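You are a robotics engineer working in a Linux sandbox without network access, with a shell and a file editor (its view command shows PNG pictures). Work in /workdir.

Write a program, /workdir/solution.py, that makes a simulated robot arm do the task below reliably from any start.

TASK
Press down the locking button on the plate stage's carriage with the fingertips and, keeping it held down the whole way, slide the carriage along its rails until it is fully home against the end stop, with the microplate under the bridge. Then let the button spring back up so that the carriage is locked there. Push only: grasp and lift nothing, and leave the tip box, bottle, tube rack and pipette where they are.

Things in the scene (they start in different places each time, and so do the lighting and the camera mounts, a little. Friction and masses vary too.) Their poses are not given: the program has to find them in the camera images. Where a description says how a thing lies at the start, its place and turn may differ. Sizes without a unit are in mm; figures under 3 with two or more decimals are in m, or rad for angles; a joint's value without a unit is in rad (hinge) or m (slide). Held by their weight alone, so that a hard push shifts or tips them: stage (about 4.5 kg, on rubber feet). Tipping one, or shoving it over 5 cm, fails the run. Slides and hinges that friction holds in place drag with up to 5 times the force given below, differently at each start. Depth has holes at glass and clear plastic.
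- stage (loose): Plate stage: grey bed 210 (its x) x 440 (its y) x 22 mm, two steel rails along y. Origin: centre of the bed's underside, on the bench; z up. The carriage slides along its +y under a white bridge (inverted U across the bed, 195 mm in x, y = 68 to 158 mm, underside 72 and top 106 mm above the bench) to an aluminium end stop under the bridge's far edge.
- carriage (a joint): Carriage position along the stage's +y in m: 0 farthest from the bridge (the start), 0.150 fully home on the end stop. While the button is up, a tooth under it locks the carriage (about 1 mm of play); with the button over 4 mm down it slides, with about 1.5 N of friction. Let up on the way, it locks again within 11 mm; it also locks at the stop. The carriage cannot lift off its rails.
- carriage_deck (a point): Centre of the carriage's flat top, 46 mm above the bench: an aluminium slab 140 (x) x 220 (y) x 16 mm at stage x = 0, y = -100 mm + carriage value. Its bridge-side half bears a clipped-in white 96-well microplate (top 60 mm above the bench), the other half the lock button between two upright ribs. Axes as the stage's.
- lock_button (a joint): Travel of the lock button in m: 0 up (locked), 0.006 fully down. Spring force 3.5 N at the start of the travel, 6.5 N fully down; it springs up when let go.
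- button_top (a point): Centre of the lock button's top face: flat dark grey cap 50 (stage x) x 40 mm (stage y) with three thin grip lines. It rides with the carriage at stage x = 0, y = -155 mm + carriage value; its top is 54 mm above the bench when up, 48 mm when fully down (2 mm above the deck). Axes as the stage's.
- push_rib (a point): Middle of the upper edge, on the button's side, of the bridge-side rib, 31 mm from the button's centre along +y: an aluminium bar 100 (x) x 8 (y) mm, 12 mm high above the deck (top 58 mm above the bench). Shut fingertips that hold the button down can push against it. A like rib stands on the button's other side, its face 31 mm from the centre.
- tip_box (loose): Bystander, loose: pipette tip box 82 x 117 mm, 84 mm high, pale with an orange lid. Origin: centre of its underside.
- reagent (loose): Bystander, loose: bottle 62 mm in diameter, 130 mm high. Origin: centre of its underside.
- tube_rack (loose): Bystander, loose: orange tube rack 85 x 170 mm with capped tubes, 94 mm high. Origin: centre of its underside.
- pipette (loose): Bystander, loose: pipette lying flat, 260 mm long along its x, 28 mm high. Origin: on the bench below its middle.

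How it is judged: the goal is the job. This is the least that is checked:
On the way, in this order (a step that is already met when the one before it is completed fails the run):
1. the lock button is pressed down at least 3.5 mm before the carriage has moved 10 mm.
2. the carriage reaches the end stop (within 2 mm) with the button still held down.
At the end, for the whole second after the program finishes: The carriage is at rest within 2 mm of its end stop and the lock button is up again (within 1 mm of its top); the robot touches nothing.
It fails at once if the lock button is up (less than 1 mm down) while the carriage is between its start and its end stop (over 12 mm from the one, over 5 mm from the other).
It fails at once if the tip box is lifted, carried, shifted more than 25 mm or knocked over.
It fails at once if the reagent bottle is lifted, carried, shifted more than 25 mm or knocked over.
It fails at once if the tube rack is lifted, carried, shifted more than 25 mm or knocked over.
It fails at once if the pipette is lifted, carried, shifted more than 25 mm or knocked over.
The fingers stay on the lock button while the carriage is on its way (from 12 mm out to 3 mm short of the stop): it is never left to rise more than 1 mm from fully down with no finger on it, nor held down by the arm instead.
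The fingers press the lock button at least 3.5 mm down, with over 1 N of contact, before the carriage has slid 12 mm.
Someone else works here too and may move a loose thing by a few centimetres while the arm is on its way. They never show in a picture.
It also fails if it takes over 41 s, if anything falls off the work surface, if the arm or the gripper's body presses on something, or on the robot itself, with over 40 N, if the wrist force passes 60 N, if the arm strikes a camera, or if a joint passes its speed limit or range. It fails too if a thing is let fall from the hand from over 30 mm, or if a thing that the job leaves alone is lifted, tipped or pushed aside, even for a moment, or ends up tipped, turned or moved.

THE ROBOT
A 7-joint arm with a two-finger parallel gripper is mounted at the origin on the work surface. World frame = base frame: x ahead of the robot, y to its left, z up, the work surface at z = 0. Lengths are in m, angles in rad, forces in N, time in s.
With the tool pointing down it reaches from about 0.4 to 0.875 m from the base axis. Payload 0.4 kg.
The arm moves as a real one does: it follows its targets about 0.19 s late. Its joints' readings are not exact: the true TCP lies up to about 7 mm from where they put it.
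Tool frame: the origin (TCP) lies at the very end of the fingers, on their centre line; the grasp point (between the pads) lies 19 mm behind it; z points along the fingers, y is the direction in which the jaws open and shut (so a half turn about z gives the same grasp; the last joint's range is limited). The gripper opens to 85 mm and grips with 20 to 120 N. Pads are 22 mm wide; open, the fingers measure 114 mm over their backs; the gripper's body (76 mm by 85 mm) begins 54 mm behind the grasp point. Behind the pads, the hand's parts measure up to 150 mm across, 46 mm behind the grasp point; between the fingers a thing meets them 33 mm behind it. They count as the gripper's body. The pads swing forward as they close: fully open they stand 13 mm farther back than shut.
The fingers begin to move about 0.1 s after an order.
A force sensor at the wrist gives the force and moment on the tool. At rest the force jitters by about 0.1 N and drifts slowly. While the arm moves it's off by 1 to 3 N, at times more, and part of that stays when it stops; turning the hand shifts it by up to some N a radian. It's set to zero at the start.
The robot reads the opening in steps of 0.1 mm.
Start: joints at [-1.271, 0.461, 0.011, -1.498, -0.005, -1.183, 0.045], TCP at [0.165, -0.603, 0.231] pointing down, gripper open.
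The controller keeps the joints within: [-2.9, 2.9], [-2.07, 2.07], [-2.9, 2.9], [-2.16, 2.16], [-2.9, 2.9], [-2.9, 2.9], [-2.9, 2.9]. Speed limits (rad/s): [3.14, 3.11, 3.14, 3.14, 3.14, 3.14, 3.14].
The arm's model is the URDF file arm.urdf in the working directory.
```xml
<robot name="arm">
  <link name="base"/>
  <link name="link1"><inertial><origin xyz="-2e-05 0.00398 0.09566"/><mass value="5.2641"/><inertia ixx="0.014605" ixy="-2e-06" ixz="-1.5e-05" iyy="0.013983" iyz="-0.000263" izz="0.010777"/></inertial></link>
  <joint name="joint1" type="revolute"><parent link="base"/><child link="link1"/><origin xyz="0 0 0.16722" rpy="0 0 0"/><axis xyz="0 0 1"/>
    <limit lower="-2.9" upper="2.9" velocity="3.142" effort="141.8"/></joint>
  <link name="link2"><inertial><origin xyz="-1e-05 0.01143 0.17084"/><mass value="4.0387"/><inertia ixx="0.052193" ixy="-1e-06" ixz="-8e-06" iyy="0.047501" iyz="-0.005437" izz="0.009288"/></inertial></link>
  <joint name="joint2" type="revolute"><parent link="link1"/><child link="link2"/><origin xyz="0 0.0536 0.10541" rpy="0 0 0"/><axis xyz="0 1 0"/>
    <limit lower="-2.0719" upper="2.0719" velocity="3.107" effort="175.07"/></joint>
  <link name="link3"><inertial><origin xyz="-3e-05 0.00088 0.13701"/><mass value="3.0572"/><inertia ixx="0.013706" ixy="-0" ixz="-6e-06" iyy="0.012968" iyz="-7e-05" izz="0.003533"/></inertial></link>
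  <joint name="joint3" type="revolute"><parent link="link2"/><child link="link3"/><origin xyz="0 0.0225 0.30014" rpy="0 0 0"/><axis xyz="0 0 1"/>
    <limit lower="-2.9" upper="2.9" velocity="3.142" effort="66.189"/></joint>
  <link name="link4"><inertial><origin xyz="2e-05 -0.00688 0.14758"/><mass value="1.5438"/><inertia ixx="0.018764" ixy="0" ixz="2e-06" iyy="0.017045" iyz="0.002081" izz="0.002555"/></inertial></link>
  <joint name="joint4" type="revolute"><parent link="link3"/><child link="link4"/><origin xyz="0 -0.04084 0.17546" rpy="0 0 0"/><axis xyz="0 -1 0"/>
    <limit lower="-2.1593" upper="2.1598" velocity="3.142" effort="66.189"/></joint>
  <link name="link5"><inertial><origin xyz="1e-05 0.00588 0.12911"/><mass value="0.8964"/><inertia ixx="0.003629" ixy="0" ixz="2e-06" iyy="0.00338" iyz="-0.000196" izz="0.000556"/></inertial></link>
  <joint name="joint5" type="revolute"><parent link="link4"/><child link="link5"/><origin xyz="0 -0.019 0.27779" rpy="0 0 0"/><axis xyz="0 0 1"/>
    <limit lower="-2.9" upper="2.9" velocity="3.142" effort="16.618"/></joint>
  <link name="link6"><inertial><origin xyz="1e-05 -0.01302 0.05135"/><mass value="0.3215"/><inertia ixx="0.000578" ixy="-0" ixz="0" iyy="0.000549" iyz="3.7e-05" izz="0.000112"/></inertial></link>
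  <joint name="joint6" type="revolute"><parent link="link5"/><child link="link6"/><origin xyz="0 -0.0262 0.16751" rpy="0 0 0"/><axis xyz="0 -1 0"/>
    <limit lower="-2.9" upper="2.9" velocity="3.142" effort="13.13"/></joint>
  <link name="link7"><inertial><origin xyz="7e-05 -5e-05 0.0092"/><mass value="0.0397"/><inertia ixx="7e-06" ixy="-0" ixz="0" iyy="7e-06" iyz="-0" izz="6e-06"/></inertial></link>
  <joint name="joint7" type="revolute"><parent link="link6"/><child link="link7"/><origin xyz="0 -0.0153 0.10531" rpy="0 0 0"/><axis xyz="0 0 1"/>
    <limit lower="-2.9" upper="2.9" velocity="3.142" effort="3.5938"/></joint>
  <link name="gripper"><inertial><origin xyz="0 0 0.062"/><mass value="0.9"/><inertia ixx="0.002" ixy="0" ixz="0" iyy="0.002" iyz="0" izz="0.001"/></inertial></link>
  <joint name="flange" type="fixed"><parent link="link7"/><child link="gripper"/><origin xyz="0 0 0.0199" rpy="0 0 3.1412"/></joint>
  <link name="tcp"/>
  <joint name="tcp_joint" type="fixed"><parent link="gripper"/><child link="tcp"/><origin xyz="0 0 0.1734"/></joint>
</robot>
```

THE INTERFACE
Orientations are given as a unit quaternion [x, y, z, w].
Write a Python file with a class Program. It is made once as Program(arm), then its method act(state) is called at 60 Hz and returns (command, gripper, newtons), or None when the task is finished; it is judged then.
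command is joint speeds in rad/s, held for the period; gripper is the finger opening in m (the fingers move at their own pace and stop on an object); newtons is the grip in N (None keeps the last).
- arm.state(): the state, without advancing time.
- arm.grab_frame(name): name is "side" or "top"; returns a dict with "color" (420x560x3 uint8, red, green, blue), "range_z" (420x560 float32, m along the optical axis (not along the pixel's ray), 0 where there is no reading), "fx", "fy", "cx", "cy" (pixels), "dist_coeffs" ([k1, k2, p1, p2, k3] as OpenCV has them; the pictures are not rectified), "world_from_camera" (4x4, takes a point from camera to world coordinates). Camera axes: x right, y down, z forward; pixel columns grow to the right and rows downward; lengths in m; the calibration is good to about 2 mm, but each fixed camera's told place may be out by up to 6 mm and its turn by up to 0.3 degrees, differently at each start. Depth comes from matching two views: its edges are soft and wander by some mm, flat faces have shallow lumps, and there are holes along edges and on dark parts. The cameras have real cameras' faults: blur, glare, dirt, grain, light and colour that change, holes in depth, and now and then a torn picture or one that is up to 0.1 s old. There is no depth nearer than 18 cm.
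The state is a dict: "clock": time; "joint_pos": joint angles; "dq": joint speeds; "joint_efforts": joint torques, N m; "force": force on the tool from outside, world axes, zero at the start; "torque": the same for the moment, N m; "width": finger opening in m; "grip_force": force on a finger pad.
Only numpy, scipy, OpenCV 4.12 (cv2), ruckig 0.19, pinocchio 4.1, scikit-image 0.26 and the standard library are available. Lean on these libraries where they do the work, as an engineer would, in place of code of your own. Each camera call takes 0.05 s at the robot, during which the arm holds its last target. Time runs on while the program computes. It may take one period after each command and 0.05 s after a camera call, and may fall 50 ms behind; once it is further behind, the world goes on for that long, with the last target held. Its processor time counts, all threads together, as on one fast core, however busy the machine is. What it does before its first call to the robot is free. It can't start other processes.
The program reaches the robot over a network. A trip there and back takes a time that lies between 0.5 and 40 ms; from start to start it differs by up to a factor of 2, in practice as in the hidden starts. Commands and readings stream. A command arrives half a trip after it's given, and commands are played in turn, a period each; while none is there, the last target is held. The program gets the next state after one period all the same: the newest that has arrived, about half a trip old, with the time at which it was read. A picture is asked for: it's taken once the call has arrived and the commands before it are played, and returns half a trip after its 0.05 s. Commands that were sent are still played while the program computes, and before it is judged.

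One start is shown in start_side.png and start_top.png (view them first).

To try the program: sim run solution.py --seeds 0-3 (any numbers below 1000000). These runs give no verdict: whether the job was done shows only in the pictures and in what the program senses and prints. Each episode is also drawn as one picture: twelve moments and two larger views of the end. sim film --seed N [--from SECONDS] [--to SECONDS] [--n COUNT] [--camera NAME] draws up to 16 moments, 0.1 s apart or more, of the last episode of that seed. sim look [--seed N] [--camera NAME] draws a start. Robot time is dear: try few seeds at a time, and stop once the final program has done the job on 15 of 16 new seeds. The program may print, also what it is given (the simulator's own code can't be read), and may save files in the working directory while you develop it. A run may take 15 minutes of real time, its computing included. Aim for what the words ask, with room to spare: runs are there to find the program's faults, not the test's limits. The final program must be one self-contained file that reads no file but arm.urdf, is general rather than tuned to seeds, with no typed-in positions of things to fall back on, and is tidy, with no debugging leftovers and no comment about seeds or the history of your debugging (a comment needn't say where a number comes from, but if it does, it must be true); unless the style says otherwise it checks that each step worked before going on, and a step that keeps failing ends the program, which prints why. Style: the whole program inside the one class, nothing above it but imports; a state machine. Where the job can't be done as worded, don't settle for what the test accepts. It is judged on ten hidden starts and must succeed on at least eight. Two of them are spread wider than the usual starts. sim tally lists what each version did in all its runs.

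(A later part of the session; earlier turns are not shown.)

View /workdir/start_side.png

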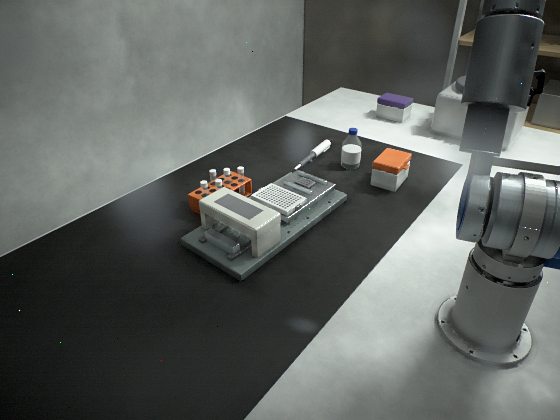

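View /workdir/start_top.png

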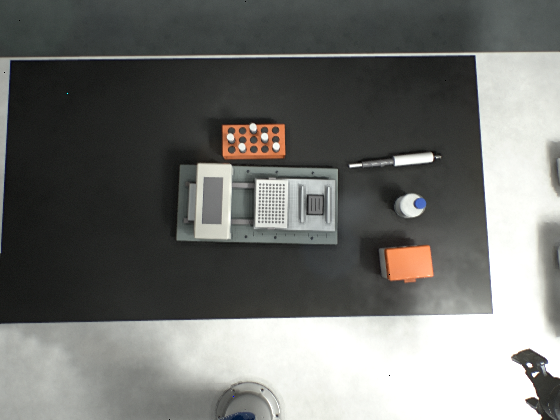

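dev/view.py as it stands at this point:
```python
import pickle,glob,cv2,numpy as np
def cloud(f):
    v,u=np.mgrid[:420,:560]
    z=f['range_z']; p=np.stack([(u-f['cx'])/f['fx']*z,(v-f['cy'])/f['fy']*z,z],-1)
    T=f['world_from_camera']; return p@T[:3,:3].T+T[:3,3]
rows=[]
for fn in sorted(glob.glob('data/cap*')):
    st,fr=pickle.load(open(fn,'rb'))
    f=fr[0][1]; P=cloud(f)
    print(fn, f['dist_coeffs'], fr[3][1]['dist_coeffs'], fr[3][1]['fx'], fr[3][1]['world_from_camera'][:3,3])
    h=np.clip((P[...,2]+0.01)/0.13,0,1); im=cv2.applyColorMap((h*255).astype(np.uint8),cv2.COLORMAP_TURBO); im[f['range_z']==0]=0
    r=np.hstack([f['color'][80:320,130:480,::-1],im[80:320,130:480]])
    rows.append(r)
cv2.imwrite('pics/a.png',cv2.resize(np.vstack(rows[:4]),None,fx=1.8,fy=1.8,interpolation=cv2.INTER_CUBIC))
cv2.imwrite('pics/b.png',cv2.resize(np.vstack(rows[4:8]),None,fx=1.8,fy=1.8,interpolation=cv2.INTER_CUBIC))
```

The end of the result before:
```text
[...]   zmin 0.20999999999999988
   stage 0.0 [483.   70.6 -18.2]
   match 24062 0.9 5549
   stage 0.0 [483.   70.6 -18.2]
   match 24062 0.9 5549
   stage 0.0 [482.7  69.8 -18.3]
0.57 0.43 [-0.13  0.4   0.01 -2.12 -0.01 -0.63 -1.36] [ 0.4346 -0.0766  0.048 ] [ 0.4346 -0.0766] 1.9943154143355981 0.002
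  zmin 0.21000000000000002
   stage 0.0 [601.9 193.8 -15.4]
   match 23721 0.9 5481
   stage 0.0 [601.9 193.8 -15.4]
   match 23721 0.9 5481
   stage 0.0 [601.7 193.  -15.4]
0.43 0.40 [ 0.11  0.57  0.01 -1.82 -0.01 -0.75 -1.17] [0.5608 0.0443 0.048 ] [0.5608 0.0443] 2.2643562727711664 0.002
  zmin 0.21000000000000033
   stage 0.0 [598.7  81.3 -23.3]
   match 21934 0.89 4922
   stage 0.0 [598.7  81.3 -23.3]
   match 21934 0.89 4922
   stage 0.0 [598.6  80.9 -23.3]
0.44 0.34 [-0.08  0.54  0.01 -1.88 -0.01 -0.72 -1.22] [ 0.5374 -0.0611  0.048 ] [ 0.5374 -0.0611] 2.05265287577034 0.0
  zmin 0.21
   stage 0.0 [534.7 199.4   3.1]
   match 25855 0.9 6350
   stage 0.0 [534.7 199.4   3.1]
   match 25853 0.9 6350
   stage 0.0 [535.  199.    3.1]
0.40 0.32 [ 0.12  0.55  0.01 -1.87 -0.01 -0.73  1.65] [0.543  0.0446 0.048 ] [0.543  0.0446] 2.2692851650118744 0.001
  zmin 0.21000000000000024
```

```bash
cd /workdir; cat > dev/plot.py <<'E'
import pickle,sys,glob,numpy as np,cv2
def panel(x,ys,title,w=640,h=260,marks=()):
    im=np.full((h,w,3),255,'u1'); lo=min(np.min(y) for y in ys); hi=max(np.max(y) for y in ys)+1e-9
    X=lambda v:(45+(v-x.min())/(np.ptp(x)+1e-9)*(w-55)); Y=lambda v:h-20-(v-lo)/(hi-lo)*(h-40)
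    for v in np.linspace(lo,hi,6): cv2.line(im,(45,int(Y(v))),(w,int(Y(v))),(225,)*3); cv2.putText(im,'%.1f'%v,(0,int(Y(v))+4),0,.38,(0,0,0))
    for v in np.linspace(x.min(),x.max(),8): cv2.line(im,(int(X(v)),20),(int(X(v)),h-20),(235,)*3);cv2.putText(im,'%.1f'%v,(int(X(v))-18,h-5),0,.38,(0,0,0))
    for v,n in marks: cv2.line(im,(int(X(v)),20),(int(X(v)),h-20),(150,)*3); cv2.putText(im,n[1:4],(int(X(v)),30),0,.35,(0,0,0))
    for y,c in zip(ys,[(0,0,220),(0,150,0),(220,0,0)]): cv2.polylines(im,[np.c_[X(x),Y(y)].astype('i4')],False,c,1,cv2.LINE_AA)
    cv2.putText(im,title,(50,13),0,.45,(0,0,0)); return im
rows=[]
for fn in sorted(glob.glob('data/run*'))[-int(sys.argv[1]):]:
    log,_=pickle.load(open(fn,'rb'))
    L=[l for l in log if l['name'] in('_touch','_press','_confirm','_slide','_ease','_release','_seat')]
    t=np.array([l['st']['clock'] for l in L]);F=np.array([l['F'] for l in L]);P=np.array([l['tcp'] for l in L])*1e3;T=np.array([l['tgt'] for l in L])*1e3
    m=[(t[i],L[i]['name']) for i in range(len(L)) if i==0 or L[i]['name']!=L[i-1]['name']]
    k=P[:,2]<P[:,2].min()+14
    rows.append(np.hstack([panel(t,F.T,fn+' F xyz=rgb',marks=m),panel(t[k],[P[k,2],T[k,2]],'z meas(r) target(g)',w=480),panel(P[k,2],[F[k,2]],'Fz vs z',w=480)]))
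cv2.imwrite('pics/a.png',np.vstack(rows))
E
cat solution.py dev/logger.txt > dev/run.py; sim run dev/run.py --seeds 0-1; python3 dev/plot.py 2
```

View /workdir/pics/a.png

```text
seed 0: ran (30.81 s, 1.14 s of it while the program computed)
  peaks (forces smoothed over 0.04 s; joint_speed as a share of its limit): {'wrist_N': 22.44, 'joint_speed': 0.29}
  printed:
       stage 0.0 [582.7  76.2 -25.1]
       match 22568 0.91 4936
       stage 2.78 [582.6  75.9 -25.2]
       match 17421 0.89 4927
       stage 4.58 [582.7  75.9 -25.2]
       match 19010 0.89 4998
    press: 5.9 mm of travel
       stage 11.18 [582.4  76.2 -25.2]
       match 19402 0.89 4896
    slide: stopped after 173.0 mm
       stage 29.23 [582.7  76.4 -25.3]
    verify: carriage at 153.0 mm
    /workdir/data/run_1799214642.230.pkl
seed 1: ran (30.37 s, 1.08 s of it while the program computed)
  peaks (forces smoothed over 0.04 s; joint_speed as a share of its limit): {'wrist_N': 33.57, 'joint_speed': 0.33}
  printed:
       stage 0.0 [ 5.455e+02  7.570e+01 -3.000e-01]
       match 22371 0.89 5342
       stage 2.67 [ 5.455e+02  7.570e+01 -2.000e-01]
       match 16855 0.87 5361
       stage 4.44 [ 5.457e+02  7.560e+01 -4.000e-01]
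       match 18565 0.87 5388
    press: 5.9 mm of travel
       stage 11.12 [ 5.455e+02  7.580e+01 -3.000e-01]
       match 18845 0.87 5329
    slide: stopped after 174.0 mm
       stage 28.77 [ 5.454e+02  7.640e+01 -4.000e-01]
    verify: carriage at 154.0 mm
    /workdir/data/run_1799214642.758.pkl
seed 0 drawn, picture: /workdir/pics/film_10_0.png
seed 1 drawn, picture: /workdir/pics/film_10_1.png
2 run
```

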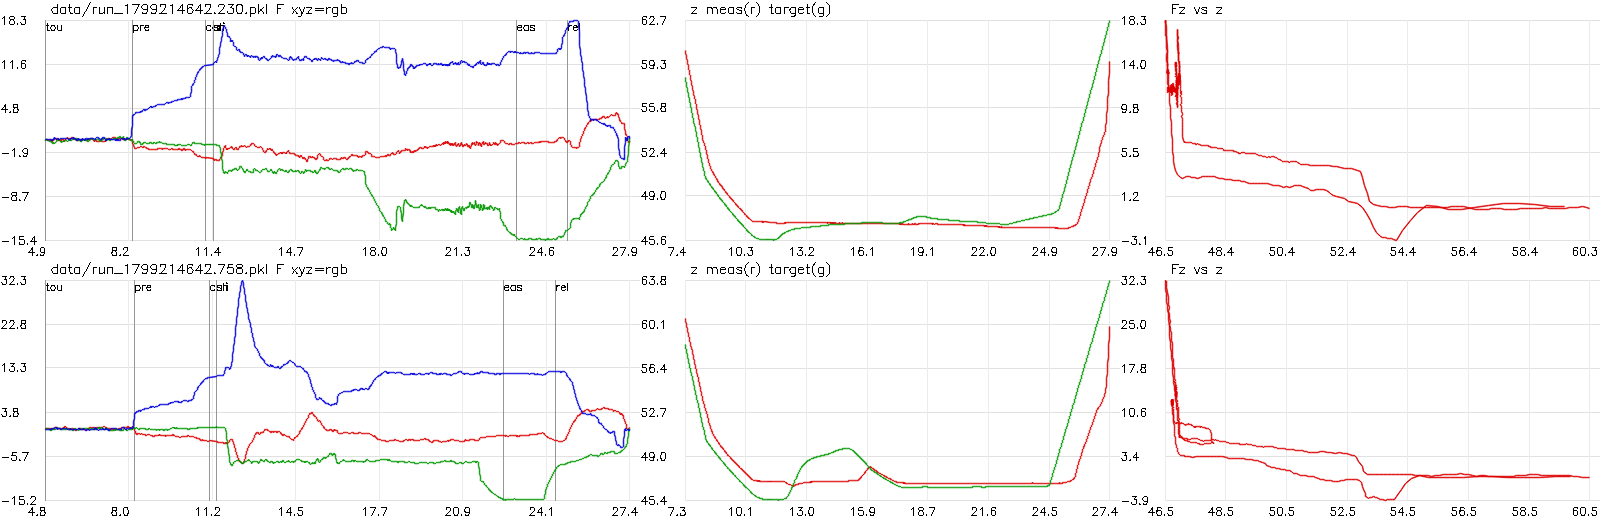

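View /workdir/pics/film_10_1.png

```bash
cd /workdir; cat > dev/plotq.py <<'E'
import pickle,sys,glob,numpy as np,cv2
exec(open('dev/plot.py').read().split('rows=[]')[0])
cols=[]
for fn in sorted(glob.glob('data/run*'))[-int(sys.argv[1]):]:
    log,_=pickle.load(open(fn,'rb'))
    L=[l for l in log if l['name'] in('_touch','_press','_confirm','_slide','_ease','_release','_seat')]
    t=np.array([l['st']['clock'] for l in L]);Q=np.array([l['st']['joint_pos'] for l in L]);C=np.array([l['q'] for l in L]);E=np.array([l['st']['joint_efforts'] for l in L])
    Cd=np.stack([np.interp(t-.2,t,C[:,j]) for j in range(7)],1); V=np.gradient(C,axis=0)*60
    F=np.array([l['F'] for l in L])
    P=np.array([l['tcp'] for l in L])*1e3;T=np.array([l['tgt'] for l in L])*1e3;Td=np.stack([np.interp(t-.2,t,T[:,j]) for j in range(3)],1)
    a=L[0]['stage'][2];R=np.array([[np.cos(a),-np.sin(a),0],[np.sin(a),np.cos(a),0],[0,0,1]])
    e=(Cd-Q)*1e3
    cols.append(np.vstack([panel(t,F.T,'F',w=800),panel(t,((Td-P)@R).T,'cart err',w=800),panel(t,e[:,[0,1,3]].T,'err mrad j1 j2 j4',w=800),panel(t,e[:,[2,4,5]].T,'err j3 j5 j6',w=800),panel(t,V[:,[0,1,3]].T*1e3,'vel j1 j2 j4',w=800),panel(t,((Q-Q[len(Q)//3])[:,[1,3,5]]*1e3).T,'pos j2 j4 j6',w=800)]))
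cv2.imwrite('pics/b.png',np.hstack(cols))
E
python3 dev/plotq.py 2
```

View /workdir/pics/b.png

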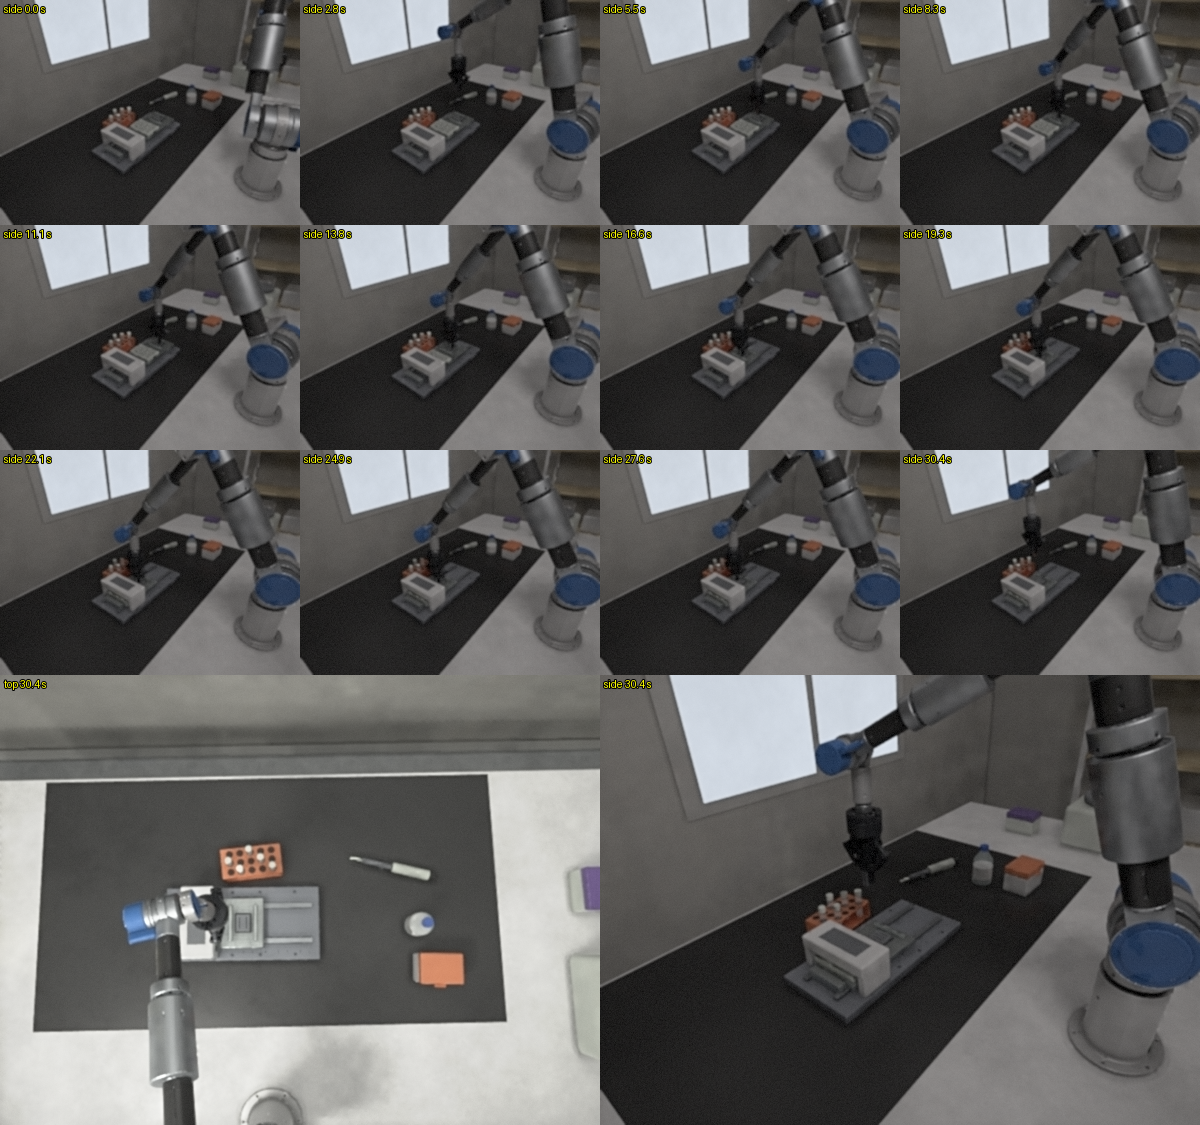

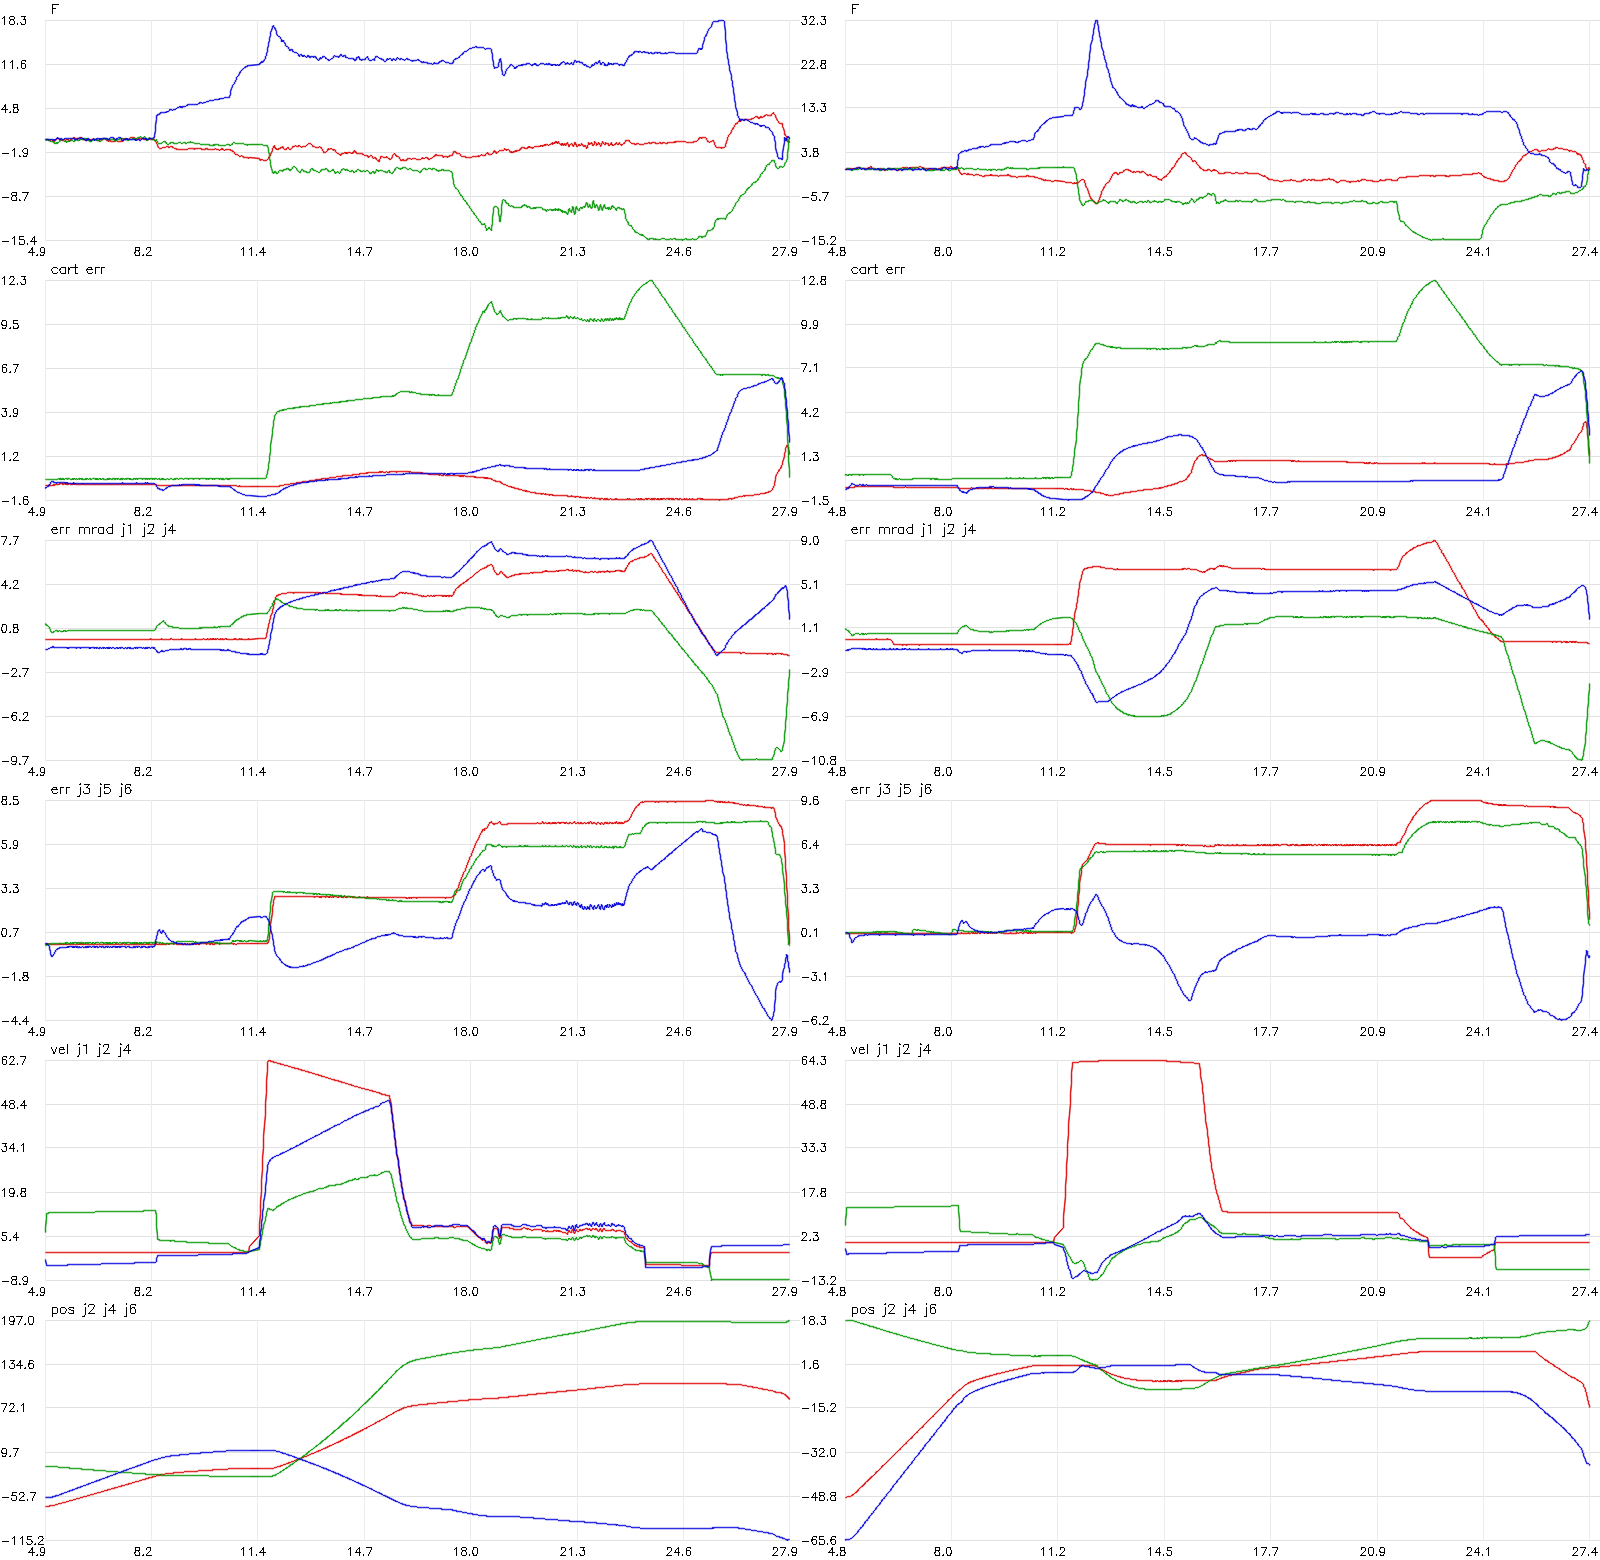

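```bash
cd /workdir; cat > dev/fric.py <<'E'
import pickle,sys,glob,numpy as np,cv2,pinocchio as pin
exec(open('dev/plot.py').read().split('rows=[]')[0])
m=pin.buildModelFromUrdf('arm.urdf');d=m.createData();f=m.getFrameId('tcp')
np.set_printoptions(precision=2,suppress=True,linewidth=200)
for fn in sorted(glob.glob('data/run*'))[-2:]:
    L,_=pickle.load(open(fn,'rb'))
    t=np.array([l['st']['clock'] for l in L]);Q=np.array([l['st']['joint_pos'] for l in L]);C=np.array([l['q'] for l in L]);E=np.array([l['st']['joint_efforts'] for l in L]);D=np.array([l['st']['dq'] for l in L])
    Cd=np.stack([np.interp(t-.2,t,C[:,j]) for j in range(7)],1)
    print(fn)
    for i in list(range(0,len(L),22))+[len(L)-1]:
        g=pin.computeGeneralizedGravity(m,d,Q[i]).copy();J=pin.computeFrameJacobian(m,d,Q[i],f,pin.LOCAL_WORLD_ALIGNED)[:3]
        te=-J.T@L[i]['st']['force']; k=[0,1,3,5]
        print('%5.2f %-9s'%(t[i],L[i]['name']),'err',((Cd-Q)[i]*1e3)[k],'dq',(D[i]*1e3)[k].round(0),'eff-g',(E[i]-g)[k],'ext',te[k])
E
python3 dev/fric.py
```

```text
data/run_1799214642.230.pkl
 0.00 _locate   err [0. 0. 0. 0.] dq [-1. -0.  1. -0.] eff-g [-0.03  0.12 -0.03  0.  ] ext [0. 0. 0. 0.]
 0.77 _moving   err [-2.79 -0.93 -1.14  0.14] dq [151.   1. -25.  24.] eff-g [ 14.61 -12.39  -3.9    0.48] ext [ 1.46  0.73 -0.41  0.05]
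 1.13 _moving   err [-9.55 -1.71  0.88 -1.15] dq [ 736. -111. -190.   82.] eff-g [ 16.28 -15.41  -3.7    0.43] ext [ 0.76 -0.34  0.68  0.3 ]
 1.50 _moving   err [-3.19 -2.55 -1.38 -0.19] dq [ 898. -135. -231.   97.] eff-g [ 10.66 -14.14  -3.45   0.45] ext [ 1.47 -0.2   1.23  0.72]
 1.87 _moving   err [-2.92 -2.49 -1.55 -0.1 ] dq [ 897. -135. -232.   97.] eff-g [ 10.07 -13.83  -3.43   0.42] ext [ 3.35 -0.14  0.97  0.57]
 2.23 _moving   err [ 5.81 -3.25 -4.05  1.43] dq [ 523.  -81. -136.   58.] eff-g [  1.44 -10.81  -2.7    0.43] ext [ 3.27 -0.09  1.99  1.23]
 2.60 _moving   err [ 4.01 -1.35 -2.55  0.72] dq [ 29. -12. -12.   4.] eff-g [  5.14 -11.4   -2.8    0.49] ext [ 4.13 -0.3   2.1   1.2 ]
 3.38 _moving   err [ 0.01  0.66 -0.74 -0.41] dq [ 0.  0. -5. 14.] eff-g [ 6.65 -9.76 -3.01  0.54] ext [ 4.25 -0.36  2.1   1.17]
 3.74 _moving   err [ -0.12   1.77   2.99 -11.63] dq [  -0.  267. -161.  403.] eff-g [ 6.49 19.42 -3.8   0.65] ext [ 4.39 -0.27  2.23  1.28]
 4.11 _moving   err [-0.16  6.75 -1.76  4.59] dq [   0.  232. -141.  354.] eff-g [ 6.37  8.   -2.14  0.44] ext [ 4.25 -0.65  2.1   1.03]
 4.47 _moving   err [-0.14  3.39 -1.84  2.2 ] dq [-0. 12. -5. 22.] eff-g [ 5.98 11.38 -2.7   0.47] ext [ 3.96 -0.96  2.53  1.17]
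 5.13 _touch    err [-0.17  0.43 -0.73 -0.6 ] dq [-0. 10. -3. 12.] eff-g [ 5.27 12.62 -2.86  0.53] ext [ 4.25 -0.98  2.8   1.33]
 5.50 _touch    err [-0.16  0.52 -0.78 -0.15] dq [ 0. 12. -3. 17.] eff-g [ 4.85 12.26 -2.81  0.52] ext [ 4.24 -0.93  2.69  1.28]
 5.87 _touch    err [-0.14  0.59 -0.82 -0.15] dq [ 0. 13. -4. 19.] eff-g [ 4.42 12.3  -2.82  0.49] ext [ 4.13 -0.75  2.39  1.17]
 6.23 _touch    err [-0.14  0.58 -0.8  -0.13] dq [-0. 12. -3. 15.] eff-g [ 4.05 12.36 -2.84  0.49] ext [ 4.18 -0.86  2.55  1.22]
 6.60 _touch    err [-0.13  0.58 -0.8  -0.13] dq [-0. 13. -3. 17.] eff-g [ 3.67 12.35 -2.89  0.45] ext [ 4.17 -0.81  2.52  1.22]
 6.97 _touch    err [-0.13  0.57 -0.8  -0.15] dq [-0. 12. -3. 16.] eff-g [ 3.29 12.33 -2.8   0.46] ext [ 4.09 -0.89  2.71  1.31]
 7.33 _touch    err [-0.13  0.57 -0.82 -0.14] dq [-1. 14. -3. 17.] eff-g [ 3.01 12.37 -2.8   0.48] ext [ 4.12 -0.97  2.56  1.19]
 7.70 _touch    err [-0.13  0.59 -0.8  -0.14] dq [ 1. 14. -3. 16.] eff-g [ 2.65 12.33 -2.81  0.47] ext [ 3.97 -0.92  2.46  1.15]
 8.07 _touch    err [-0.11  0.58 -0.8  -0.15] dq [ 0. 14. -4. 17.] eff-g [ 2.34 12.37 -2.77  0.5 ] ext [ 3.95 -0.82  2.48  1.19]
 8.43 _press    err [-0.11  1.15 -1.1   0.74] dq [ 0. 12. -4. 21.] eff-g [ 1.98 13.88 -3.08  0.87] ext [4.2  0.81 2.4  1.67]
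 8.80 _press    err [-0.12  0.86 -0.92  0.19] dq [-1.  5. -0.  4.] eff-g [ 1.71 14.19 -3.25  0.9 ] ext [4.14 1.2  2.01 1.57]
 9.17 _press    err [-0.14  0.71 -0.89  0.02] dq [ 0.  4. -1.  6.] eff-g [ 1.44 14.41 -3.32  0.94] ext [4.05 1.36 2.08 1.66]
 9.53 _press    err [-0.09  0.76 -0.9   0.05] dq [ 0.  3. -0.  3.] eff-g [ 1.33 14.61 -3.35  0.95] ext [4.12 1.5  1.91 1.6 ]
 9.90 _press    err [-0.11  0.81 -0.95  0.14] dq [ 0.  3. -1.  3.] eff-g [ 1.33 14.72 -3.35  1.02] ext [4.16 1.69 2.02 1.73]
10.27 _press    err [-0.12  0.87 -0.95  0.25] dq [0. 2. 0. 3.] eff-g [ 1.35 14.87 -3.44  1.  ] ext [4.21 1.83 1.95 1.73]
10.63 _press    err [-0.11  1.01 -1.05  0.51] dq [ 1.  1.  0. -1.] eff-g [ 1.33 15.59 -3.5   1.11] ext [4.16 2.95 1.38 1.76]
11.00 _press    err [-0.12  1.71 -1.24  1.37] dq [ 0.  0.  1. -0.] eff-g [ 1.3  17.02 -3.61  1.39] ext [3.94 4.1  1.19 2.01]
11.65 _slide    err [-0.08  1.91 -1.3   1.63] dq [ 0.  2. -0.  1.] eff-g [ 3.77 17.67 -3.31  1.4 ] ext [3.91 4.85 1.06 2.17]
12.02 _slide    err [ 3.24  3.06  2.1  -0.58] dq [ 59.  14.  25. -11.] eff-g [ 9.39 20.24  0.14  0.45] ext [6.41 6.65 0.1  2.21]
12.38 _slide    err [ 3.55  2.55  2.75 -1.27] dq [ 61.  17.  30. -17.] eff-g [ 9.13 18.9   0.46  0.31] ext [6.09 5.62 0.71 2.23]
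12.75 _slide    err [ 3.57  2.29  3.08 -1.3 ] dq [ 60.  18.  34. -16.] eff-g [ 9.14 18.46  0.73  0.31] ext [6.26 5.29 1.   2.3 ]
13.12 _slide    err [ 3.55  2.21  3.34 -1.12] dq [ 59.  20.  36. -18.] eff-g [ 9.12 18.29  0.97  0.34] ext [6.   5.01 1.24 2.35]
13.48 _slide    err [ 3.51  2.18  3.59 -0.84] dq [ 58.  21.  37. -19.] eff-g [ 8.98 18.29  1.23  0.47] ext [5.85 4.73 1.83 2.61]
13.85 _slide    err [ 3.47  2.18  3.77 -0.51] dq [ 56.  22.  40. -19.] eff-g [ 8.94 18.3   1.39  0.55] ext [5.91 4.99 1.78 2.67]
14.22 _slide    err [ 3.41  2.17  3.99 -0.25] dq [ 56.  22.  42. -22.] eff-g [ 8.86 18.25  1.62  0.63] ext [5.94 4.74 1.93 2.69]
14.58 _slide    err [3.36 2.14 4.22 0.01] dq [ 55.  24.  44. -23.] eff-g [ 8.73 18.25  1.78  0.69] ext [5.72 4.43 2.25 2.78]
14.95 _slide    err [3.32 2.15 4.41 0.32] dq [ 53.  25.  45. -22.] eff-g [ 8.58 18.32  1.97  0.87] ext [5.68 4.52 2.65 3.06]
15.32 _slide    err [3.27 2.17 4.59 0.51] dq [ 52.  25.  46. -22.] eff-g [ 8.49 18.27  2.09  0.9 ] ext [5.64 4.49 2.81 3.15]
15.68 _slide    err [3.3  2.14 4.77 0.65] dq [ 49.  25.  48. -22.] eff-g [ 8.15 18.21  2.16  0.95] ext [5.37 4.65 2.41 2.97]
16.05 _slide    err [3.52 2.34 5.23 0.47] dq [ 25.  13.  23. -11.] eff-g [ 7.9  17.99  2.12  0.96] ext [5.37 4.62 2.89 3.26]
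16.42 _slide    err [3.34 2.15 5.   0.44] dq [10.  5.  9. -5.] eff-g [ 8.1  17.95  2.11  0.93] ext [5.52 4.45 3.06 3.31]
16.78 _slide    err [3.3  2.08 4.84 0.4 ] dq [ 9.  4.  7. -3.] eff-g [ 8.16 17.94  2.1   0.88] ext [5.32 4.27 2.98 3.2 ]
17.15 _slide    err [3.31 2.09 4.78 0.37] dq [ 9.  4.  9. -5.] eff-g [ 8.21 18.01  2.09  0.91] ext [5.39 4.54 2.86 3.22]
17.52 _slide    err [3.69 2.17 4.97 1.04] dq [  3.   4.   7. -12.] eff-g [ 9.72 18.25  2.34  1.16] ext [7.02 4.64 3.23 3.49]
17.88 _slide    err [4.49 2.36 5.91 2.81] dq [  6.   4.   7. -10.] eff-g [10.81 18.58  3.17  1.71] ext [7.97 4.82 4.17 4.13]
18.25 _slide    err [5.26 2.36 6.91 4.11] dq [ 6.  4.  5. -8.] eff-g [12.04 18.45  3.98  2.2 ] ext [9.32 4.83 4.92 4.6 ]
18.62 _slide    err [5.75 2.21 7.52 4.61] dq [ 3.  2.  3. -4.] eff-g [12.88 18.    4.48  2.34] ext [10.08  4.52  5.29  4.74]
18.98 _slide    err [5.14 1.76 6.89 3.28] dq [11.  6. 13.  0.] eff-g [10.77 16.87  3.72  1.94] ext [7.89 2.82 4.51 3.69]
19.35 _slide    err [4.95 1.79 6.72 2.55] dq [  8.   6.  11. -13.] eff-g [11.4  17.33  3.74  1.61] ext [8.6  3.36 4.58 3.92]
19.72 _slide    err [5.07 1.82 6.57 2.41] dq [6. 4. 6. 4.] eff-g [11.59 17.34  3.62  1.61] ext [8.41 3.95 4.37 3.98]
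20.08 _slide    err [5.15 1.81 6.47 2.28] dq [  8.   5.  11. -14.] eff-g [11.7  17.4   3.5   1.54] ext [8.63 3.73 4.13 3.77]
20.45 _slide    err [5.26 1.87 6.43 2.3 ] dq [  9.   6.  10. -15.] eff-g [11.77 17.44  3.49  1.5 ] ext [8.99 3.78 4.07 3.76]
20.82 _slide    err [5.3  1.88 6.41 2.41] dq [ 6.  4.  6. 14.] eff-g [12.08 17.55  3.47  1.63] ext [9.08 4.06 4.43 4.07]
21.18 _slide    err [5.27 1.91 6.37 2.46] dq [  5.   4.   6. -13.] eff-g [12.02 17.58  3.52  1.66] ext [9.49 4.01 4.32 3.99]
21.55 _slide    err [5.2  1.87 6.25 2.14] dq [ 7.  5.  9. -3.] eff-g [11.76 17.59  3.23  1.46] ext [8.15 3.68 4.26 3.84]
21.92 _slide    err [5.17 1.88 6.26 2.23] dq [  7.   5.   8. -13.] eff-g [11.67 17.45  3.45  1.6 ] ext [9.22 4.16 4.04 3.88]
22.28 _slide    err [5.18 1.88 6.23 2.21] dq [ 7.  5.  5. -8.] eff-g [11.51 17.48  3.35  1.53] ext [8.93 3.71 4.35 3.92]
22.65 _slide    err [5.3  1.92 6.29 2.36] dq [ 8.  5.  9. 10.] eff-g [12.12 17.55  3.39  1.54] ext [8.89 4.15 4.21 3.98]
23.02 _slide    err [6.12 2.19 7.   3.86] dq [ 4.  2.  4. -7.] eff-g [13.49 18.16  3.95  2.08] ext [10.54  4.62  4.75  4.48]
23.38 _ease     err [6.4  2.16 7.45 4.48] dq [ 0.  1.  2. -2.] eff-g [14.17 18.05  4.36  2.25] ext [11.2   4.39  5.22  4.7 ]
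23.75 _ease     err [5.97 1.61 6.91 4.69] dq [-0.  1. -0.  0.] eff-g [12.37 16.13  3.56  2.37] ext [11.21  4.27  5.41  4.78]
24.12 _ease     err [4.5  0.43 5.15 5.26] dq [ 0. -0.  1. -1.] eff-g [ 9.5  13.21  1.9   2.59] ext [11.21  4.42  5.23  4.72]
24.48 _ease     err [ 3.06 -0.72  3.39  5.83] dq [-0. -0.  1. -1.] eff-g [ 6.44 10.3   0.21  2.83] ext [11.35  4.22  5.25  4.67]
24.85 _ease     err [ 1.59 -1.87  1.63  6.43] dq [-0. -0.  0.  0.] eff-g [ 3.52  7.39 -1.42  3.07] ext [11.38  4.3   5.26  4.7 ]
25.22 _ease     err [ 0.13 -2.97  0.1   6.64] dq [ 0. -0. -1.  0.] eff-g [ 0.57  4.46 -2.7   3.16] ext [11.35  6.19  3.86  4.46]
25.58 _release  err [-1.18 -4.42 -1.39  6.42] dq [-0. -1. -1.  1.] eff-g [-1.16 -0.36 -3.63  2.91] ext [9.47 7.55 2.86 4.28]
25.95 _release  err [-1.19 -7.24 -0.3   2.19] dq [ 0. -2. -1.  1.] eff-g [-1.3  -6.83 -2.66  1.49] ext [9.67 4.   3.81 3.7 ]
26.32 _release  err [-1.2  -9.6   0.76 -1.21] dq [-0. -7.  1. -8.] eff-g [ -1.25 -11.63  -1.81   0.35] ext [ 9.18 -0.24  4.44  2.69]
26.68 _release  err [-1.22 -9.6   1.56 -2.53] dq [-0. -7. -0. -8.] eff-g [ -1.27 -11.07  -1.08  -0.14] ext [ 8.24 -0.29  3.8   2.28]
27.05 _release  err [-1.27 -9.62  2.35 -3.77] dq [ 0. -9.  0. -9.] eff-g [ -1.26 -11.15  -0.15  -0.55] ext [ 7.35 -0.17  2.95  1.8 ]
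27.42 _release  err [-1.26 -8.77  3.38 -2.78] dq [ -1. -14.  -0. -32.] eff-g [ -1.79 -12.89   1.4   -0.32] ext [ 7.03 -2.85  4.53  1.87]
27.78 _release  err [-1.39 -4.49  3.27 -0.95] dq [  4. -41.  29.   3.] eff-g [ -3.83 -12.58   3.44  -0.19] ext [ 3.55 -1.06  3.48  1.8 ]
28.15 _moving   err [-1.39  1.9  -1.59  3.38] dq [ -0. -43.  31. -89.] eff-g [ -7.91 -16.99   3.54  -0.53] ext [ 3.85 -1.93  3.78  1.69]
28.52 _moving   err [-0.14  4.01 -3.64  7.76] dq [  -0. -306.  198. -492.] eff-g [ -6.64 -17.84   3.39  -0.59] ext [ 4.68 -1.72  4.49  2.22]
28.88 _moving   err [-0.18 -1.15  1.29 -8.54] dq [   0. -119.   75. -195.] eff-g [-6.83 -5.12  1.84 -0.38] ext [ 4.25 -0.11  3.34  2.16]
29.23 _verify   err [-0.18 -0.78 -0.06 -0.87] dq [ -0.  -2.   5. -11.] eff-g [ -7.24 -12.46   2.98  -0.48] ext [ 4.06 -0.58  3.11  1.81]
data/run_1799214642.758.pkl
 0.00 _locate   err [0. 0. 0. 0.] dq [-1. -0.  2. -1.] eff-g [-0.03  0.15  0.01  0.02] ext [0. 0. 0. 0.]
 0.65 _moving   err [-2.78 -0.65 -1.16  0.37] dq [152.  -0. -10.  21.] eff-g [14.58 -9.14 -3.65  0.54] ext [ 0.42 -0.28  0.27  0.06]
 1.02 _moving   err [-8.9  -2.86 -0.38 -0.79] dq [ 738.  -78. -145.   71.] eff-g [ 16.33 -14.62  -3.57   0.44] ext [ 0.63  0.51 -0.83 -0.33]
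 1.38 _moving   err [-2.52 -3.45 -2.17  0.01] dq [ 898.  -96. -179.   86.] eff-g [ 10.76 -13.72  -3.42   0.41] ext [-0.87  0.55 -0.69 -0.21]
 1.75 _moving   err [-2.1  -3.41 -2.33  0.08] dq [ 893.  -95. -178.   86.] eff-g [  9.71 -13.49  -3.33   0.42] ext [-0.01 -0.51  0.7   0.22]
 2.12 _moving   err [ 6.68 -3.88 -4.24  1.48] dq [478. -53. -95.  44.] eff-g [  0.98 -11.09  -2.74   0.45] ext [-0.47 -0.33  0.72  0.31]
 2.48 _moving   err [ 3.58 -1.53 -2.33  0.62] dq [ 21. -13. -10.   4.] eff-g [  5.47 -11.71  -2.86   0.49] ext [-0.01 -0.22  0.47  0.2 ]
 3.26 _moving   err [ 0.04  0.67 -0.72 -0.39] dq [ 1. -0. -5. 14.] eff-g [ 6.71 -9.88 -3.01  0.51] ext [ 0.09 -0.09  0.38  0.21]
 3.62 _moving   err [ -0.09   2.02   2.9  -11.35] dq [   0.  262. -162.  399.] eff-g [ 6.59 19.21 -3.75  0.58] ext [ 0.32 -0.53  0.5   0.09]
 3.99 _moving   err [ 0.03  6.94 -1.89  5.11] dq [  -0.  213. -134.  327.] eff-g [ 6.77  7.62 -2.06  0.45] ext [ 0.18 -0.75  1.32  0.53]
 4.36 _moving   err [ 0.06  3.18 -1.79  1.88] dq [ 1. 11. -5. 19.] eff-g [ 6.92 11.71 -2.74  0.48] ext [ 0.06 -0.1   0.42  0.22]
 5.06 _touch    err [ 0.05  0.49 -0.77 -0.49] dq [ 0. 11. -4. 14.] eff-g [ 7.35 12.63 -2.82  0.5 ] ext [ 0.17 -0.01  0.45  0.27]
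 5.42 _touch    err [ 0.07  0.55 -0.81 -0.12] dq [ 0. 12. -5. 17.] eff-g [ 7.55 12.41 -2.78  0.51] ext [ 0.2  -0.08  0.37  0.19]
 5.79 _touch    err [ 0.09  0.59 -0.82 -0.1 ] dq [-0. 12. -2. 15.] eff-g [ 7.78 12.42 -2.84  0.54] ext [ 0.25 -0.11  0.46  0.24]
 6.16 _touch    err [ 0.07  0.59 -0.81 -0.11] dq [ 1. 12. -5. 17.] eff-g [ 7.96 12.41 -2.82  0.51] ext [ 0.13 -0.19  0.41  0.18]
 6.53 _touch    err [-0.45  0.58 -0.83 -0.1 ] dq [ 0. 12. -4. 17.] eff-g [ 5.93 12.4  -2.84  0.54] ext [ 0.28 -0.08  0.27  0.14]
 6.89 _touch    err [-0.44  0.61 -0.84 -0.11] dq [ 0. 13. -3. 16.] eff-g [ 4.63 12.35 -2.87  0.48] ext [ 0.18 -0.1   0.34  0.17]
 7.26 _touch    err [-0.44  0.6  -0.82 -0.12] dq [-0. 12. -3. 16.] eff-g [ 3.35 12.3  -2.84  0.55] ext [ 0.3  -0.15  0.45  0.22]
 7.62 _touch    err [-0.43  0.58 -0.85 -0.1 ] dq [-0. 13. -2. 16.] eff-g [ 2.11 12.41 -2.78  0.51] ext [ 0.12 -0.19  0.51  0.24]
 7.99 _touch    err [-0.45  0.59 -0.81 -0.09] dq [-0. 13. -3. 16.] eff-g [ 0.83 12.38 -2.83  0.47] ext [0.21 0.28 0.02 0.1 ]
 8.36 _press    err [-0.42  1.19 -1.14  0.82] dq [-0. 12. -6. 18.] eff-g [-0.42 14.12 -3.1   0.9 ] ext [0.3  1.68 0.05 0.57]
 8.72 _press    err [-0.42  0.86 -0.95  0.22] dq [ 0.  4. -1.  5.] eff-g [-1.65 14.36 -3.28  0.94] ext [ 0.22  2.08 -0.08  0.62]
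 9.09 _press    err [-0.42  0.75 -0.93  0.05] dq [ 0.  4. -1.  5.] eff-g [-2.9  14.6  -3.34  0.94] ext [ 0.35  2.26 -0.11  0.66]
 9.46 _press    err [-0.41  0.76 -0.97  0.11] dq [-0.  3.  0.  4.] eff-g [-3.23 14.78 -3.39  0.94] ext [ 0.36  2.39 -0.18  0.66]
 9.82 _press    err [-0.43  0.82 -0.96  0.22] dq [-0.  3.  0.  4.] eff-g [-3.23 14.93 -3.45  0.99] ext [ 0.13  2.79 -0.27  0.73]
10.19 _press    err [-0.4   0.89 -1.    0.3 ] dq [ 0.  4. -1.  3.] eff-g [-3.28 15.09 -3.52  1.06] ext [ 0.13  2.88 -0.34  0.72]
10.56 _press    err [-0.4   1.08 -1.09  0.63] dq [-0. -0.  0.  0.] eff-g [-3.28 15.98 -3.56  1.19] ext [ 0.19  3.88 -0.8   0.77]
10.93 _press    err [-0.4   1.77 -1.27  1.44] dq [1. 1. 0. 0.] eff-g [-3.26 17.23 -3.68  1.47] ext [ 0.19  5.2  -1.05  1.04]
11.56 _slide    err [-0.37  2.   -1.39  1.75] dq [ 1. -0. -0. -0.] eff-g [-1.48 17.43 -3.9   1.57] ext [ 0.15  5.62 -1.16  1.11]
11.93 _slide    err [ 5.4   0.66 -2.77  0.66] dq [48. -0. -7. 12.] eff-g [11.86 12.6  -5.34  1.13] ext [ 4.45  6.72 -2.41  0.74]
12.29 _slide    err [ 6.6  -1.79 -4.98  2.4 ] dq [64. -1. -5. -1.] eff-g [11.39  5.06 -7.22  1.53] ext [ 4.46 14.89 -4.34  2.22]
12.66 _slide    err [ 6.52 -4.42 -5.6   1.62] dq [ 65.  -6. -11.   2.] eff-g [11.07 -0.05 -7.43  1.4 ] ext [ 4.13 11.92 -4.37  1.26]
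13.03 _slide    err [ 6.38 -6.17 -4.96 -0.32] dq [64. -4. -7.  1.] eff-g [10.88 -3.34 -6.77  0.86] ext [ 4.04  8.55 -3.59  0.65]
13.39 _slide    err [ 6.37 -6.78 -4.41 -0.75] dq [64. -3. -3.  0.] eff-g [10.84 -4.48 -6.32  0.7 ] ext [ 3.8   7.17 -3.14  0.47]
13.76 _slide    err [ 6.36 -6.91 -3.96 -0.77] dq [63. -1. -2.  1.] eff-g [10.87 -4.83 -5.97  0.66] ext [ 3.88  7.1  -2.99  0.54]
14.12 _slide    err [ 6.39 -6.9  -3.38 -0.99] dq [65.  0. -1. -3.] eff-g [10.83 -4.75 -5.4   0.47] ext [ 3.86  7.11 -2.38  0.9 ]
14.49 _slide    err [ 6.36 -6.83 -2.4  -1.89] dq [63.  1.  0. -1.] eff-g [10.82 -4.37 -4.4   0.09] ext [ 3.67  6.91 -2.32  0.88]
14.86 _slide    err [ 6.4  -6.24 -0.74 -3.47] dq [63. -0. -0.  0.] eff-g [10.9  -2.5  -2.51 -0.38] ext [ 3.89  6.96 -3.93 -0.06]
15.22 _slide    err [ 6.44 -4.93  1.49 -4.86] dq [63.  2.  4. -6.] eff-g [10.93  1.77 -0.55 -0.85] ext [ 3.79  3.89 -2.62 -0.27]
15.59 _slide    err [ 6.16 -2.24  3.99 -2.99] dq [63.  0.  7. -5.] eff-g [10.33  8.93  1.52 -0.21] ext [ 3.4   2.7  -0.47  0.61]
15.96 _slide    err [ 6.44  0.81  4.64 -2.71] dq [39. -0.  7.  1.] eff-g [ 9.39 16.2   1.88 -0.11] ext [ 2.97  2.72 -0.37  0.68]
16.32 _slide    err [ 6.65  1.38  4.45 -1.64] dq [15.  4.  3. -0.] eff-g [10.36 16.06  1.7   0.22] ext [ 3.63  3.93 -0.77  0.83]
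16.69 _slide    err [ 6.45  1.42  4.32 -1.17] dq [11.  3.  3. -2.] eff-g [10.54 16.27  1.6   0.43] ext [ 3.8   4.16 -0.79  0.89]
17.06 _slide    err [ 6.47  1.48  4.26 -0.74] dq [10.  3.  3. -3.] eff-g [10.48 16.43  1.54  0.62] ext [ 3.82  4.22 -0.69  0.97]
17.43 _slide    err [ 6.43  1.69  4.18 -0.33] dq [11.  1.  2.  1.] eff-g [10.44 17.17  1.54  0.72] ext [ 3.71  4.7  -0.65  1.14]
17.79 _slide    err [ 6.37  2.07  4.29 -0.18] dq [11.  1.  2. -0.] eff-g [10.31 17.92  1.6   0.69] ext [ 3.43  5.62 -0.76  1.37]
18.16 _slide    err [ 6.35  2.12  4.36 -0.25] dq [11.  0.  3. -3.] eff-g [10.37 17.88  1.65  0.66] ext [ 3.66  5.7  -0.68  1.45]
18.52 _slide    err [ 6.36  2.08  4.39 -0.29] dq [11.  1.  2. -1.] eff-g [10.36 17.82  1.69  0.67] ext [ 3.55  5.71 -0.59  1.5 ]
18.89 _slide    err [ 6.37  2.04  4.38 -0.29] dq [11.  1.  3. -2.] eff-g [10.37 17.77  1.67  0.67] ext [ 3.75  5.58 -0.62  1.45]
19.26 _slide    err [ 6.36  2.08  4.42 -0.23] dq [10.  1.  3. -0.] eff-g [10.23 17.81  1.7   0.71] ext [ 3.89  5.55 -0.63  1.43]
19.62 _slide    err [ 6.36  2.08  4.42 -0.17] dq [11.  1.  3. -0.] eff-g [10.35 17.9   1.72  0.74] ext [ 3.73  5.57 -0.5   1.51]
19.99 _slide    err [ 6.35  2.09  4.42 -0.15] dq [11.  2.  3. -0.] eff-g [10.3  17.83  1.72  0.76] ext [ 3.72  5.51 -0.44  1.53]
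20.36 _slide    err [ 6.35  2.08  4.44 -0.15] dq [11.  1.  2. -0.] eff-g [10.29 17.88  1.72  0.72] ext [ 3.47  5.38 -0.3   1.57]
20.73 _slide    err [ 6.35  2.11  4.44 -0.12] dq [11.  1.  3. -2.] eff-g [10.29 17.9   1.75  0.77] ext [ 3.82  5.75 -0.54  1.55]
21.09 _slide    err [ 6.33  2.1   4.46 -0.15] dq [10.  2.  2.  1.] eff-g [10.26 17.85  1.76  0.7 ] ext [ 3.74  5.56 -0.56  1.48]
21.46 _slide    err [ 6.35  2.08  4.48 -0.11] dq [11.  1.  4. -1.] eff-g [10.33 17.84  1.75  0.76] ext [ 3.46  5.68 -0.53  1.53]
21.82 _slide    err [7.91 2.07 4.82 0.35] dq [ 6.  2.  2. -3.] eff-g [13.5  17.74  2.08  0.9 ] ext [ 6.61  5.65 -0.36  1.64]
22.19 _slide    err [8.54 1.99 5.09 0.58] dq [ 3. -1. -0. -1.] eff-g [14.54 17.57  2.27  1.  ] ext [ 7.65  5.41 -0.1   1.73]
22.56 _ease     err [8.85 1.98 5.21 0.72] dq [1. 0. 0. 0.] eff-g [14.88 17.57  2.34  0.99] ext [ 8.28  5.47 -0.05  1.78]
22.93 _ease     err [7.66 1.75 4.85 0.86] dq [ 0.  0.  0. -0.] eff-g [11.6  16.86  1.97  1.06] ext [ 8.18  5.41 -0.01  1.79]
23.29 _ease     err [5.77 1.44 4.27 1.09] dq [-0.  0. -0.  1.] eff-g [ 7.7  15.96  1.42  1.13] ext [ 8.16  5.44 -0.11  1.74]
23.66 _ease     err [3.82 1.08 3.67 1.34] dq [-0. -1. -0.  0.] eff-g [ 3.83 15.2   0.84  1.27] ext [ 8.28  5.36 -0.09  1.73]
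24.02 _ease     err [1.91 0.8  3.09 1.61] dq [-1.  0.  0. -1.] eff-g [-0.01 14.5   0.25  1.38] ext [ 8.1   5.36 -0.28  1.61]
24.39 _ease     err [0.62 0.52 2.51 1.85] dq [-0. -0.  0.  1.] eff-g [-1.97 13.72 -0.18  1.49] ext [ 4.88  5.73 -0.33  1.68]
24.76 _release  err [-0.15 -0.35  2.39  1.08] dq [ 0.  0. -0. -0.] eff-g [-2.92  9.61 -0.1   1.03] ext [ 3.86  5.78 -0.48  1.6 ]
25.12 _release  err [-0.13 -3.9   3.07 -2.69] dq [ 0. -0. -1. -1.] eff-g [-2.97  0.83  0.62 -0.19] ext [ 3.86  5.09 -1.98  0.49]
25.49 _release  err [-0.13 -7.5   3.15 -5.1 ] dq [ -0.   1.   4. -13.] eff-g [-3.03 -7.93  0.58 -0.97] ext [ 3.86  2.31 -1.88 -0.34]
25.86 _release  err [-0.16 -9.08  2.94 -5.5 ] dq [ -1. -10.   2. -11.] eff-g [-2.94 -9.84  0.43 -1.11] ext [ 3.41  2.12 -1.97 -0.45]
26.23 _release  err [-0.17 -9.38  3.26 -5.94] dq [  1.  -8.   0. -11.] eff-g [ -2.97 -10.92   0.67  -1.21] ext [ 3.26  1.12 -1.62 -0.57]
26.59 _release  err [-0.17 -9.84  3.69 -6.2 ] dq [  0.  -8.   2. -14.] eff-g [ -2.97 -11.9    1.14  -1.34] ext [ 3.    0.07 -1.14 -0.63]
26.96 _release  err [ -0.17 -10.7    4.57  -5.44] dq [  1.  -7.  -2. -10.] eff-g [ -3.   -14.25   1.91  -1.09] ext [ 3.09 -1.81  0.52 -0.27]
27.32 _release  err [-0.29 -5.06  2.7  -1.77] dq [  1. -46.  29. -12.] eff-g [ -3.39 -12.09   2.76  -0.53] ext [0.13 0.01 0.23 0.14]
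27.69 _moving   err [-0.27  2.53 -1.98  5.09] dq [  -0.  -66.   44. -123.] eff-g [ -4.3  -18.37   3.7   -0.61] ext [ 0.18 -0.28  0.46  0.18]
28.06 _moving   err [-0.38  3.76 -3.25  6.95] dq [  -1. -331.  199. -515.] eff-g [ -4.84 -17.17   3.22  -0.55] ext [-0.15 -0.44  0.8   0.32]
28.43 _moving   err [-0.49 -1.33  1.42 -8.68] dq [   1. -111.   65. -179.] eff-g [-5.32 -5.17  1.97 -0.43] ext [0.42 0.39 0.23 0.32]
28.77 _verify   err [-0.51 -0.72 -0.18 -0.74] dq [ 0. -2.  4. -9.] eff-g [ -6.8  -12.31   2.93  -0.49] ext [ 0.16 -0.2   0.45  0.2 ]
```

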